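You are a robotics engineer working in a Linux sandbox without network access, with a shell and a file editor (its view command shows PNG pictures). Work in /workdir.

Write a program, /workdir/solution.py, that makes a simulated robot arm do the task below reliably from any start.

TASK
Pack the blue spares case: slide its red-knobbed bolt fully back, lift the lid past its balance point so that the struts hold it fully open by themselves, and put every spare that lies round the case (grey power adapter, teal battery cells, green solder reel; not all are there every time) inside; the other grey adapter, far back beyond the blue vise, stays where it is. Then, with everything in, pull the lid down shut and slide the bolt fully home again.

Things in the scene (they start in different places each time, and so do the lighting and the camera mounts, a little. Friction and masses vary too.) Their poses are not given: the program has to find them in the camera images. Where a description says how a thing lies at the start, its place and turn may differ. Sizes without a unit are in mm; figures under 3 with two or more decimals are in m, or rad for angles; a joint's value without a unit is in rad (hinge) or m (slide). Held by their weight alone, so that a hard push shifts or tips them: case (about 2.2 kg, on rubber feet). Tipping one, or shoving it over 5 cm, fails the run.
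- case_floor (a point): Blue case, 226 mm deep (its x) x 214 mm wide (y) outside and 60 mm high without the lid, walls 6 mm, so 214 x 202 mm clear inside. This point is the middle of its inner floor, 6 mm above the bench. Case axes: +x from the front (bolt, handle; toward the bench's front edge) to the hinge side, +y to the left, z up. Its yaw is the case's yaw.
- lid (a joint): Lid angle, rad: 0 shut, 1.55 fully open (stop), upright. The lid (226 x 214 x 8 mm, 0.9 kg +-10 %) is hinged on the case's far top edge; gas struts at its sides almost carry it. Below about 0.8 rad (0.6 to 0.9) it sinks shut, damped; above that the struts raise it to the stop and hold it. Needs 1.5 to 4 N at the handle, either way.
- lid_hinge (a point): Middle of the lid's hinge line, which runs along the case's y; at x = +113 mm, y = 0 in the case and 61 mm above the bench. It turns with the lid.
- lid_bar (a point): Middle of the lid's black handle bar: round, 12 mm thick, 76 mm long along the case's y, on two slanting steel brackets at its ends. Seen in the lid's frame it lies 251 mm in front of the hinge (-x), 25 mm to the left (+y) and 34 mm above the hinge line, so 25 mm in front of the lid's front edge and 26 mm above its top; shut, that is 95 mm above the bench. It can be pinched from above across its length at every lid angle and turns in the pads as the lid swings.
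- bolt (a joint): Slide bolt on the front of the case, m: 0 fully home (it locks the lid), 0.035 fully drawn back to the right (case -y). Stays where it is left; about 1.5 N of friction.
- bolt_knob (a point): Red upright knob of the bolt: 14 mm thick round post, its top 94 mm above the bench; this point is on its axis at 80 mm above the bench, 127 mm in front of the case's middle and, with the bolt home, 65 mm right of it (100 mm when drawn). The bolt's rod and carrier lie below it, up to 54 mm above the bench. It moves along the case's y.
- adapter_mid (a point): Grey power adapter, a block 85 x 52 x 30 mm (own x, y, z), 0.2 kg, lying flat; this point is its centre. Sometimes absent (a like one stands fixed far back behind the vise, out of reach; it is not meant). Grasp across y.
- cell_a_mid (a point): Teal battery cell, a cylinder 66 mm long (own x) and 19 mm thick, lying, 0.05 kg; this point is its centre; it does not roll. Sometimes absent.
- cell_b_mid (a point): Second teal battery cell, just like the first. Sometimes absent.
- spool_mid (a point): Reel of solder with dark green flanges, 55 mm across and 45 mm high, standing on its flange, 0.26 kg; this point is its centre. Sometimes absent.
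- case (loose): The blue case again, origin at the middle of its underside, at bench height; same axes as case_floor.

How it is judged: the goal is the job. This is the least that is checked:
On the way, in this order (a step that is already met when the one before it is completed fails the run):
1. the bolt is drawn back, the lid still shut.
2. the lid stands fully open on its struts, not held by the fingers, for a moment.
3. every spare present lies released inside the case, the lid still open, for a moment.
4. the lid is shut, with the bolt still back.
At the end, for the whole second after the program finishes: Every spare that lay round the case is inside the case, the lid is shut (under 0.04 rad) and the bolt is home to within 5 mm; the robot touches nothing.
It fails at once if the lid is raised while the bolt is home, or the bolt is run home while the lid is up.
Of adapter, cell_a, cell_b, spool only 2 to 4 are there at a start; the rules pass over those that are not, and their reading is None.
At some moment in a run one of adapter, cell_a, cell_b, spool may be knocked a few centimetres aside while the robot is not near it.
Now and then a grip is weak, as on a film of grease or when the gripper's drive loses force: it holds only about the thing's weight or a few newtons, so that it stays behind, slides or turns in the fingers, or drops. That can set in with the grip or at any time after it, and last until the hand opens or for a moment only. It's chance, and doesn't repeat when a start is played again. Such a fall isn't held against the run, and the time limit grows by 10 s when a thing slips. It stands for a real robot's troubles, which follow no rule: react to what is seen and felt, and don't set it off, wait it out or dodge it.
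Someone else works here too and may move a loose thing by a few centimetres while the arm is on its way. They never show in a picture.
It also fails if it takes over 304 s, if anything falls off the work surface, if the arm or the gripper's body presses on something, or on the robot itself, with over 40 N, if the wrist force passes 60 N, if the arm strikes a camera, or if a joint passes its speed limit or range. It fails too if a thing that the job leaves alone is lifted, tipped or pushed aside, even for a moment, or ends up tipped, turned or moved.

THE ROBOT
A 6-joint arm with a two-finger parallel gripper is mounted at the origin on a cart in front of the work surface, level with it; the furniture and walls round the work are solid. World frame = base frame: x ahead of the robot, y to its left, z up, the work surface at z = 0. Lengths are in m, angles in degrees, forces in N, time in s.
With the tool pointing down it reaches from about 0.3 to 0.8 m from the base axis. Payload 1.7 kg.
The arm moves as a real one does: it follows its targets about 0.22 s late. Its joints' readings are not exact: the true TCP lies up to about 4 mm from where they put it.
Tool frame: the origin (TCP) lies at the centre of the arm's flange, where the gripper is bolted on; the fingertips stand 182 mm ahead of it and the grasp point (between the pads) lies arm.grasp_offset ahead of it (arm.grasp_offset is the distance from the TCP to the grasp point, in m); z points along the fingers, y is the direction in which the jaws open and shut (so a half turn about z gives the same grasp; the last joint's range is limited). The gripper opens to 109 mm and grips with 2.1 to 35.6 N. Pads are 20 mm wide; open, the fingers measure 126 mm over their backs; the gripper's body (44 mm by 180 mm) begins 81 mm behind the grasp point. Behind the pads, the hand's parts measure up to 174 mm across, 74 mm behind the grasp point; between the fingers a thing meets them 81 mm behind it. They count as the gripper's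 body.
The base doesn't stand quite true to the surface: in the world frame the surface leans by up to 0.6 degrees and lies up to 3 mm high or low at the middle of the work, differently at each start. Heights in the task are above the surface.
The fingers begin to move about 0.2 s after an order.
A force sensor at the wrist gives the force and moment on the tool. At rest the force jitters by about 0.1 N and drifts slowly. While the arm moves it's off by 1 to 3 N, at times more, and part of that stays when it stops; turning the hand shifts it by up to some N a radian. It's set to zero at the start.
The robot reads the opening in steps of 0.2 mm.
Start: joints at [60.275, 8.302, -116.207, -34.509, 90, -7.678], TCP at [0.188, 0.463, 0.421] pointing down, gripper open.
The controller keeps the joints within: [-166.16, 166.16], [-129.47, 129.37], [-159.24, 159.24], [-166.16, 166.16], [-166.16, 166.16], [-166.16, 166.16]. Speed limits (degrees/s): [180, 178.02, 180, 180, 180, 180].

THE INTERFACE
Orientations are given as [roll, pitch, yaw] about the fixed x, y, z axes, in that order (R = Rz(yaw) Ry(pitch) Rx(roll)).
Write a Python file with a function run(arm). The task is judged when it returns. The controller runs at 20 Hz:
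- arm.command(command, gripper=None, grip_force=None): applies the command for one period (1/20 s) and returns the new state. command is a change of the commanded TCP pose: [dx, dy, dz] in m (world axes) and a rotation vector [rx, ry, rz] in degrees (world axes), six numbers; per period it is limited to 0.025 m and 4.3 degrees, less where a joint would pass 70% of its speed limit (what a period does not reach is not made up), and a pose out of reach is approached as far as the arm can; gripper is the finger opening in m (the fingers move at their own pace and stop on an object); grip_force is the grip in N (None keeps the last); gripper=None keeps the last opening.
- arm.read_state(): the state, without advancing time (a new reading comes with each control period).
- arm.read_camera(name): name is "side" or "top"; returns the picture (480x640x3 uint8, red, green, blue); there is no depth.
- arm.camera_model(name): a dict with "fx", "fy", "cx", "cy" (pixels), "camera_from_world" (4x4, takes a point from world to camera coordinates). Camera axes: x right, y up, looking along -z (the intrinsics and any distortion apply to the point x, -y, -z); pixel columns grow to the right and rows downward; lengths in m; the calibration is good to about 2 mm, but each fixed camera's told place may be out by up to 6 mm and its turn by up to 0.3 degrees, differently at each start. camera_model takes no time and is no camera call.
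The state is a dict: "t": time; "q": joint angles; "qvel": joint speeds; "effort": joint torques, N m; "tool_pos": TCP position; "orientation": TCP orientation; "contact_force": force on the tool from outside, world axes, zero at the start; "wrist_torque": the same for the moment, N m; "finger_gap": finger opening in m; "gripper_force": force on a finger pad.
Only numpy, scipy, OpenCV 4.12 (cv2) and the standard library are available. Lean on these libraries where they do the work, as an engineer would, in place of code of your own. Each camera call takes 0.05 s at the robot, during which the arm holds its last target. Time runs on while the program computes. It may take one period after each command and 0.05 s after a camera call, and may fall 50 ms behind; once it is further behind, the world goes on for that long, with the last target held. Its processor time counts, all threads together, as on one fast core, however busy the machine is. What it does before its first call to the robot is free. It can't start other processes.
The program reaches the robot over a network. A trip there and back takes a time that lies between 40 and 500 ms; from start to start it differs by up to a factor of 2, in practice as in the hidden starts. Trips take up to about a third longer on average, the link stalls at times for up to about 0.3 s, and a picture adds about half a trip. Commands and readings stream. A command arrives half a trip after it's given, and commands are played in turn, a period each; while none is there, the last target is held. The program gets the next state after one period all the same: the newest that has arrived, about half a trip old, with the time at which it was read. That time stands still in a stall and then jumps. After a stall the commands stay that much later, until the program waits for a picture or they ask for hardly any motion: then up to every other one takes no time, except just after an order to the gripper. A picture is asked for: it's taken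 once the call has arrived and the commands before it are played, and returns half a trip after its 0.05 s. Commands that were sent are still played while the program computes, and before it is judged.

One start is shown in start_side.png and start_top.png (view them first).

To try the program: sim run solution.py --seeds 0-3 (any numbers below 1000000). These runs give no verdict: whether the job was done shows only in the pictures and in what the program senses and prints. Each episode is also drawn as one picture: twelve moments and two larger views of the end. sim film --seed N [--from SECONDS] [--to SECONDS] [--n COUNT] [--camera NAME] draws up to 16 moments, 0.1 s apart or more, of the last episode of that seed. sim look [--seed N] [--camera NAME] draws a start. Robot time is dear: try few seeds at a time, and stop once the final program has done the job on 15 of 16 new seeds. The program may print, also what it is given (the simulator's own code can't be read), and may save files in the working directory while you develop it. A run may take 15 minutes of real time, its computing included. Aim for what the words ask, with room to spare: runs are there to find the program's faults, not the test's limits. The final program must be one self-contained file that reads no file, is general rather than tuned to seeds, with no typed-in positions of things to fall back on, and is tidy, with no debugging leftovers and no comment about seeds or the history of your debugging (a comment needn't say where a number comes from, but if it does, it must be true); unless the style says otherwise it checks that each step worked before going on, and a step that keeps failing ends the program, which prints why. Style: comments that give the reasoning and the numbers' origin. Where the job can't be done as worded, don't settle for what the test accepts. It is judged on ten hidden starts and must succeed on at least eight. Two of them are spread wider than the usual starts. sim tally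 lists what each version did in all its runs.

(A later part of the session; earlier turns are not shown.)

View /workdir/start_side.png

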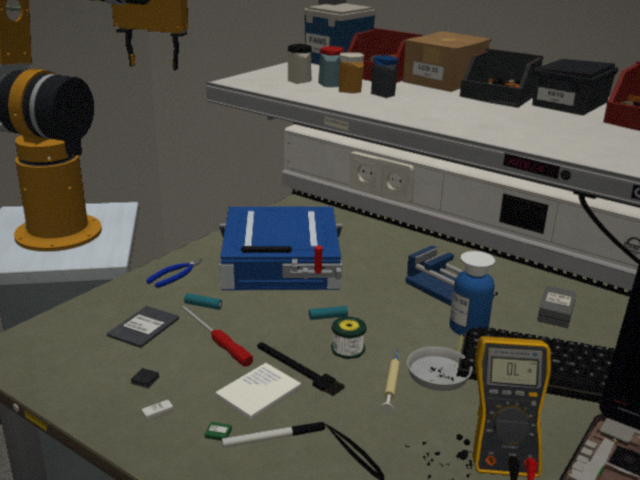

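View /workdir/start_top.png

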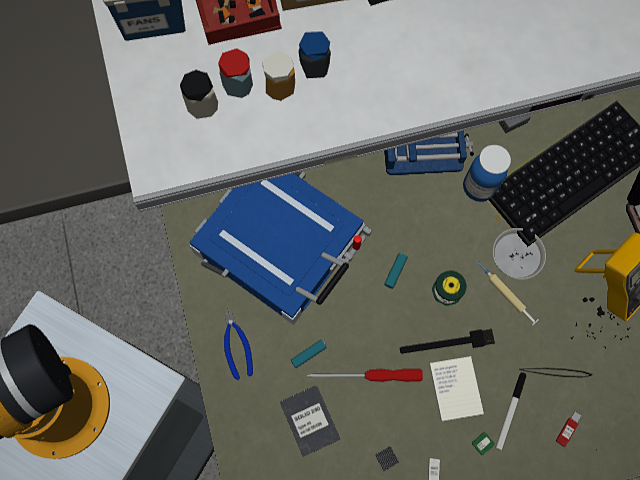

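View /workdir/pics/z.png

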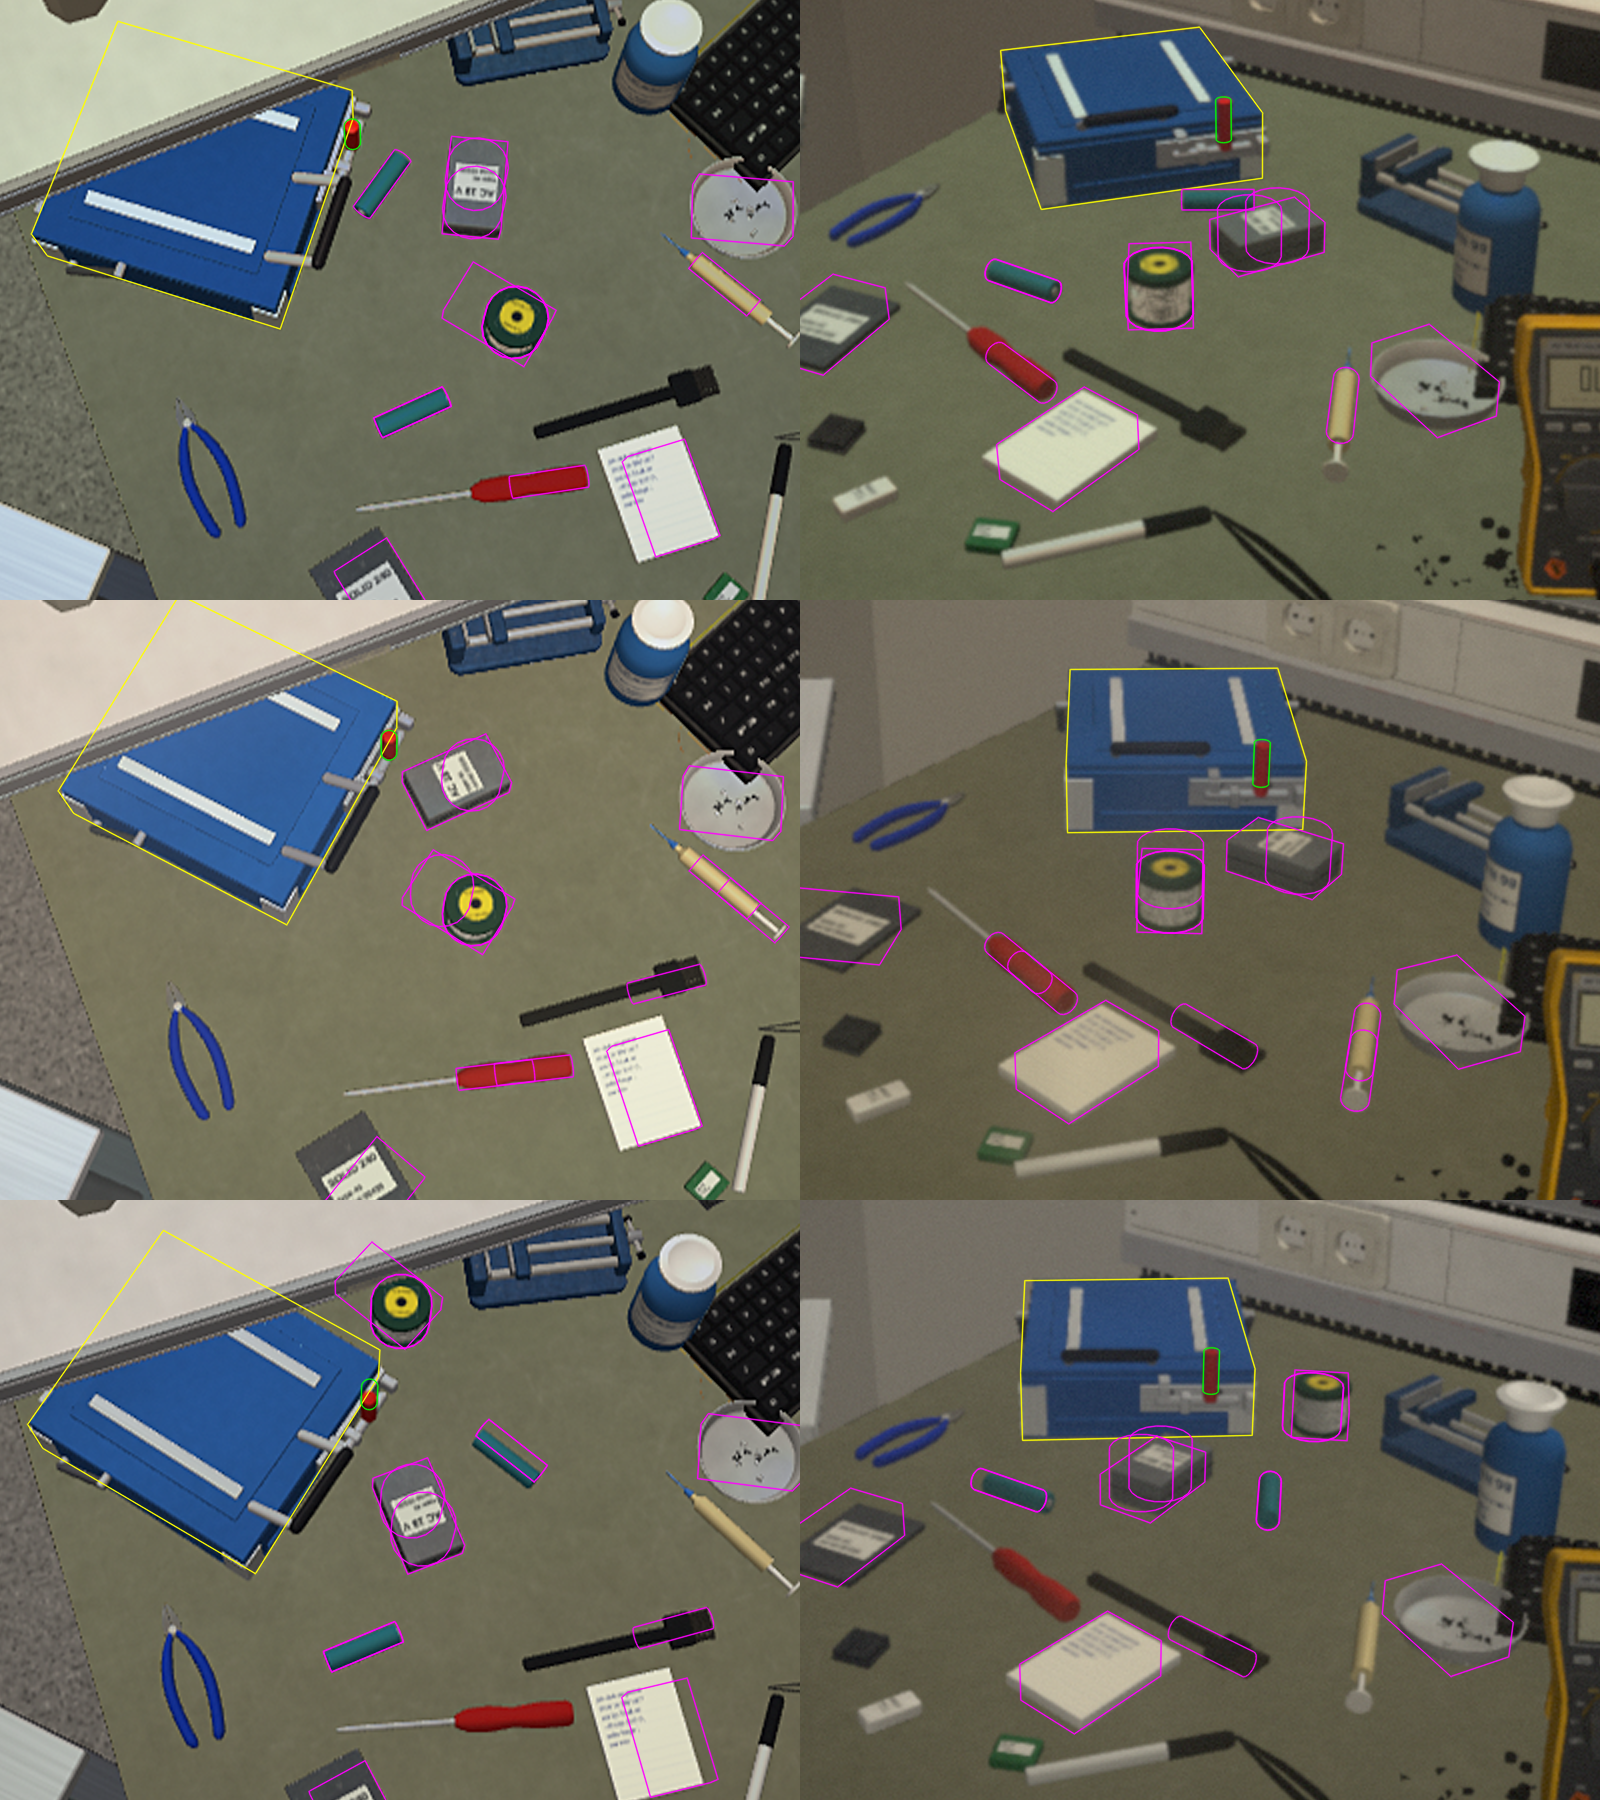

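```bash
cd /workdir; cat > p2.py <<'E'


# ------------------------------------------------------------------------------ motion
# A hand pose is (x, y, z, yaw, tilt): the grasp point, the heading of the tool's x axis (the jaws
# move square to it) and a lean about the jaws' axis, zero with the fingers pointing straight down.

PERIOD = 0.05
FAST, CARRY, CAREFUL = 0.30, 0.18, 0.02  # speeds, m/s
TURN_RATE = np.radians(55)  # peaks at 1.5 times this, within the 4.3 degrees a period allows


def tool_rotation(pose):
    return Rotation.from_euler("xyz", [np.pi, pose[4], pose[3]])


def backed_off(pose, distance):
    """The hand pose drawn back along the fingers."""
    return np.r_[pose[:3] - distance * tool_rotation(pose).as_matrix()[:, 2], pose[3:]]


def at_height(pose, z):
    return np.r_[pose[:2], z, pose[3:]]


class Robot:
    """Streams smooth motions, and keeps account of the pose that has been commanded."""

    def __init__(self, arm):
        self.arm = arm
        self.state = arm.read_state()
        self.position, self.rotation = self.measured()
        yaw = np.radians(self.state["orientation"][2])
        self.pose = np.r_[self.grasp_point, yaw, 0.0]

    def measured(self):
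        return (np.array(self.state["tool_pos"], float),
                Rotation.from_euler("xyz", self.state["orientation"], degrees=True))

    @property
    def grasp_point(self):
        position, rotation = self.measured()
        return position + rotation.apply(self.arm.grasp_offset * UP)

    @property
    def force(self):
        return np.array(self.state["contact_force"], float)

    @property
    def gap(self):
        return self.state["finger_gap"]

    def step(self, pose):
        rotation = tool_rotation(pose)
        position = pose[:3] - rotation.apply(self.arm.grasp_offset * UP)
        turn = (rotation * self.rotation.inv()).as_rotvec(degrees=True)
        self.state = self.arm.command(np.r_[position - self.position, turn])
        self.pose, self.position, self.rotation = np.array(pose), position, rotation

    def wait(self, seconds, stop=None):
        for _ in range(round(seconds / PERIOD)):
            self.step(self.pose)
            if stop and stop():
                return False
        return True

    def follow(self, path, seconds, stop=None):
        """Run along path(0..1), easing in and out. False if stop() cut it short."""
        count = max(4, int(np.ceil(seconds / PERIOD)))
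        ticks = np.arange(count) + 0.5
        speed = np.minimum(1, np.minimum(ticks, count - ticks) / min(8, count / 3))
        for share in np.cumsum(speed) / speed.sum():
            self.step(path(share))
            if stop and stop():
                return False
        return True

    def move(self, goal, speed=FAST, stop=None):
        start, change = self.pose, goal - self.pose
        seconds = max(np.linalg.norm(change[:3]) / speed, np.linalg.norm(change[3:]) / TURN_RATE)
        return self.follow(lambda share: start + share * change, seconds + 0.35, stop)

    def settle(self, stop=None):
        """Wait until the readings, which lag by up to a second, show the arm arrived and still."""
        for _ in range(40):
            if not self.wait(PERIOD, stop):
                return False
            if (np.linalg.norm(self.measured()[0] - self.position) < 0.002
                    and np.abs(self.state["qvel"]).max() < 0.5):
                break
        return True

    def resynchronise(self):
        """At rest in free air, take the arm's own reading as the commanded pose."""
        self.wait(0.3)
        self.position, self.rotation = self.measured()

    def order_jaws(self, opening, force=None):
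        self.state = self.arm.command(np.zeros(6), gripper=opening, grip_force=force)

    def jaws(self, opening, force=None):
        """Move the fingers and wait until they have arrived, or have stopped on something."""
        self.order_jaws(opening, force)
        gaps = [self.gap]
        for _ in range(50):
            self.wait(PERIOD)
            gaps.append(self.gap)
            blocked = (abs(gaps[-1] - gaps[0]) > 0.002 and self.state["gripper_force"] > 1.0
                       and len(gaps) > 6 and np.ptp(gaps[-6:]) < 0.0005)
            if abs(self.gap - opening) < 0.001 or blocked:
                break
        return self.gap
E
cat > cal_run.py <<'E'
exec(open('/workdir/p1.py').read());exec(open('/workdir/p2.py').read())
import pickle
np.set_printoptions(precision=4,suppress=True,linewidth=200)
def run(arm):
    r=Robot(arm);names=('top','side');M=[arm.camera_model(n) for n in names];cams=[Camera(m) for m in M]
    snap=lambda:[arm.read_camera(n) for n in names]
    P=snap();V=[View(c,p) for c,p in zip(cams,P)];case,s=find_case(V,0,LID_TOP)
    out=dict(M=M,first=P,cal=[],touch=[])
    r.order_jaws(0,20)
    r.move(at_height(r.pose,.42))
    a0=np.arctan2(r.pose[1],r.pose[0]);r0=np.hypot(*r.pose[:2]);y0=r.pose[3];a1=np.radians(-62)
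    def path(u):
        a=a0+(a1-a0)*u;rr=r0+(.42-r0)*u;return np.array([rr*np.cos(a),rr*np.sin(a),.42,y0+(np.radians(-90)-y0)*u,0])
    r.follow(path,3.8);r.move(at_height(r.pose,.2));r.settle();r.resynchronise()
    for l in([-.23,.08,.09],[-.23,-.08,.09]):
        p=to_world(l,case);yaw=np.arctan2(*(cams[1].eye-p)[1::-1])
        r.move(np.r_[p[:2],.13,yaw,0]);r.move(np.r_[p,yaw,0]);r.settle();r.wait(.2);out['cal'].append((r.state,snap()));print(r.state['t'],r.grasp_point-r.pose[:3])
    d=cv2.distanceTransform(V[0].bench.astype(np.uint8),cv2.DIST_L2,5)
    for c in((.33,-.36),(.57,-.4)):
        x,y=np.meshgrid(c[0]+np.arange(-.06,.06,.005),c[1]+np.arange(-.06,.06,.005));g=np.dstack([x,y,0*x]);k=sample(d,cams[0].project(g)).argmax();p=g.reshape(-1,3)[k]
        r.move(at_height(r.pose,.13));r.move(np.r_[p[:2],.13,r.pose[3:]]);r.move(at_height(r.pose,.022),.1);r.settle();f0=r.force;L=[]
        def stop():
            L.append((r.pose[2],r.grasp_point[2],(r.force-f0)[2]));return L[-1][2]>3
        r.move(at_height(r.pose,0.0),.005,stop);r.wait(.8,lambda:stop() and False);L=np.array(L);print(L[-26::2].T);out['touch'].append((r.grasp_point,L))
    r.move(at_height(r.pose,.15))
    r.move(np.array([.14,-.36,.2,-1.3,0]));r.settle();out['park']=snap();print(r.state['q'])
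    pickle.dump(out,open('/workdir/data/cal%d.pkl'%int(abs(M[0]['camera_from_world'][0][3])*1e6),'wb'))
E
sim run cal_run.py --seeds 1,6,11
```

```text
seed 1: ran (31.67 s, 0.15 s of it while the program computed)
  peaks (forces smoothed over 0.04 s; joint_speed as a share of its limit): {'wrist_N': 57.59, 'joint_speed': 0.38}
  printed:
    9.9 [ 0.0001 -0.0001  0.0002]
    12.4667 [ 0.0002 -0.      0.0003]
    [[ 0.0147  0.0142  0.0137  0.0131  0.0126  0.0124  0.0124  0.0124  0.0124  0.0124  0.0124  0.0124  0.0124]
     [ 0.0161  0.0156  0.0152  0.0147  0.0142  0.0141  0.0141  0.014   0.014   0.014   0.014   0.014   0.014 ]
     [ 0.0396  0.1067 -0.0943 -0.073   2.3715 16.6973 28.0018 36.4258 39.7505 41.0491 41.6498 42.0265 42.1089]]
    [[ 0.0129  0.0124  0.0119  0.0114  0.0109  0.0106  0.0106  0.0106  0.0106  0.0106  0.0106  0.0106  0.0106]
     [ 0.0144  0.014   0.0135  0.0129  0.0124  0.0124  0.0124  0.0124  0.0123  0.0123  0.0123  0.0124  0.0123]
     [ 0.2092  0.0883 -0.107  -0.4172  1.4732  6.2489  9.4572 10.2639 13.1069 13.0986 13.0981 13.0716 13.0681]]
    [ -78.6306   -2.416  -141.0592  -48.637    90.0097   -4.1811]
seed 6: stopped at 19.02 s: the force at the wrist passed 60 N (19.02 s, 0.12 s of it while the program computed)
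  peaks (forces smoothed over 0.04 s; joint_speed as a share of its limit): {'wrist_N': 60.26, 'joint_speed': 0.38}
  printed:
    9.9417 [ 0.0001 -0.0001  0.0001]
    12.675 [ 0.0001 -0.0001  0.0002]
seed 11: stopped at 19.73 s: the force at the wrist passed 60 N (19.73 s, 0.16 s of it while the program computed)
  peaks (forces smoothed over 0.04 s; joint_speed as a share of its limit): {'wrist_N': 60.04, 'joint_speed': 0.38}
  printed:
    9.9583 [ 0.0001 -0.0001  0.0001]
    12.5833 [ 0.0001 -0.      0.0001]
seed 1 drawn, picture: /workdir/pics/film_16_1.png
seed 6 drawn, picture: /workdir/pics/film_16_6.png
seed 11 drawn, picture: /workdir/pics/film_16_11.png
3 run
```

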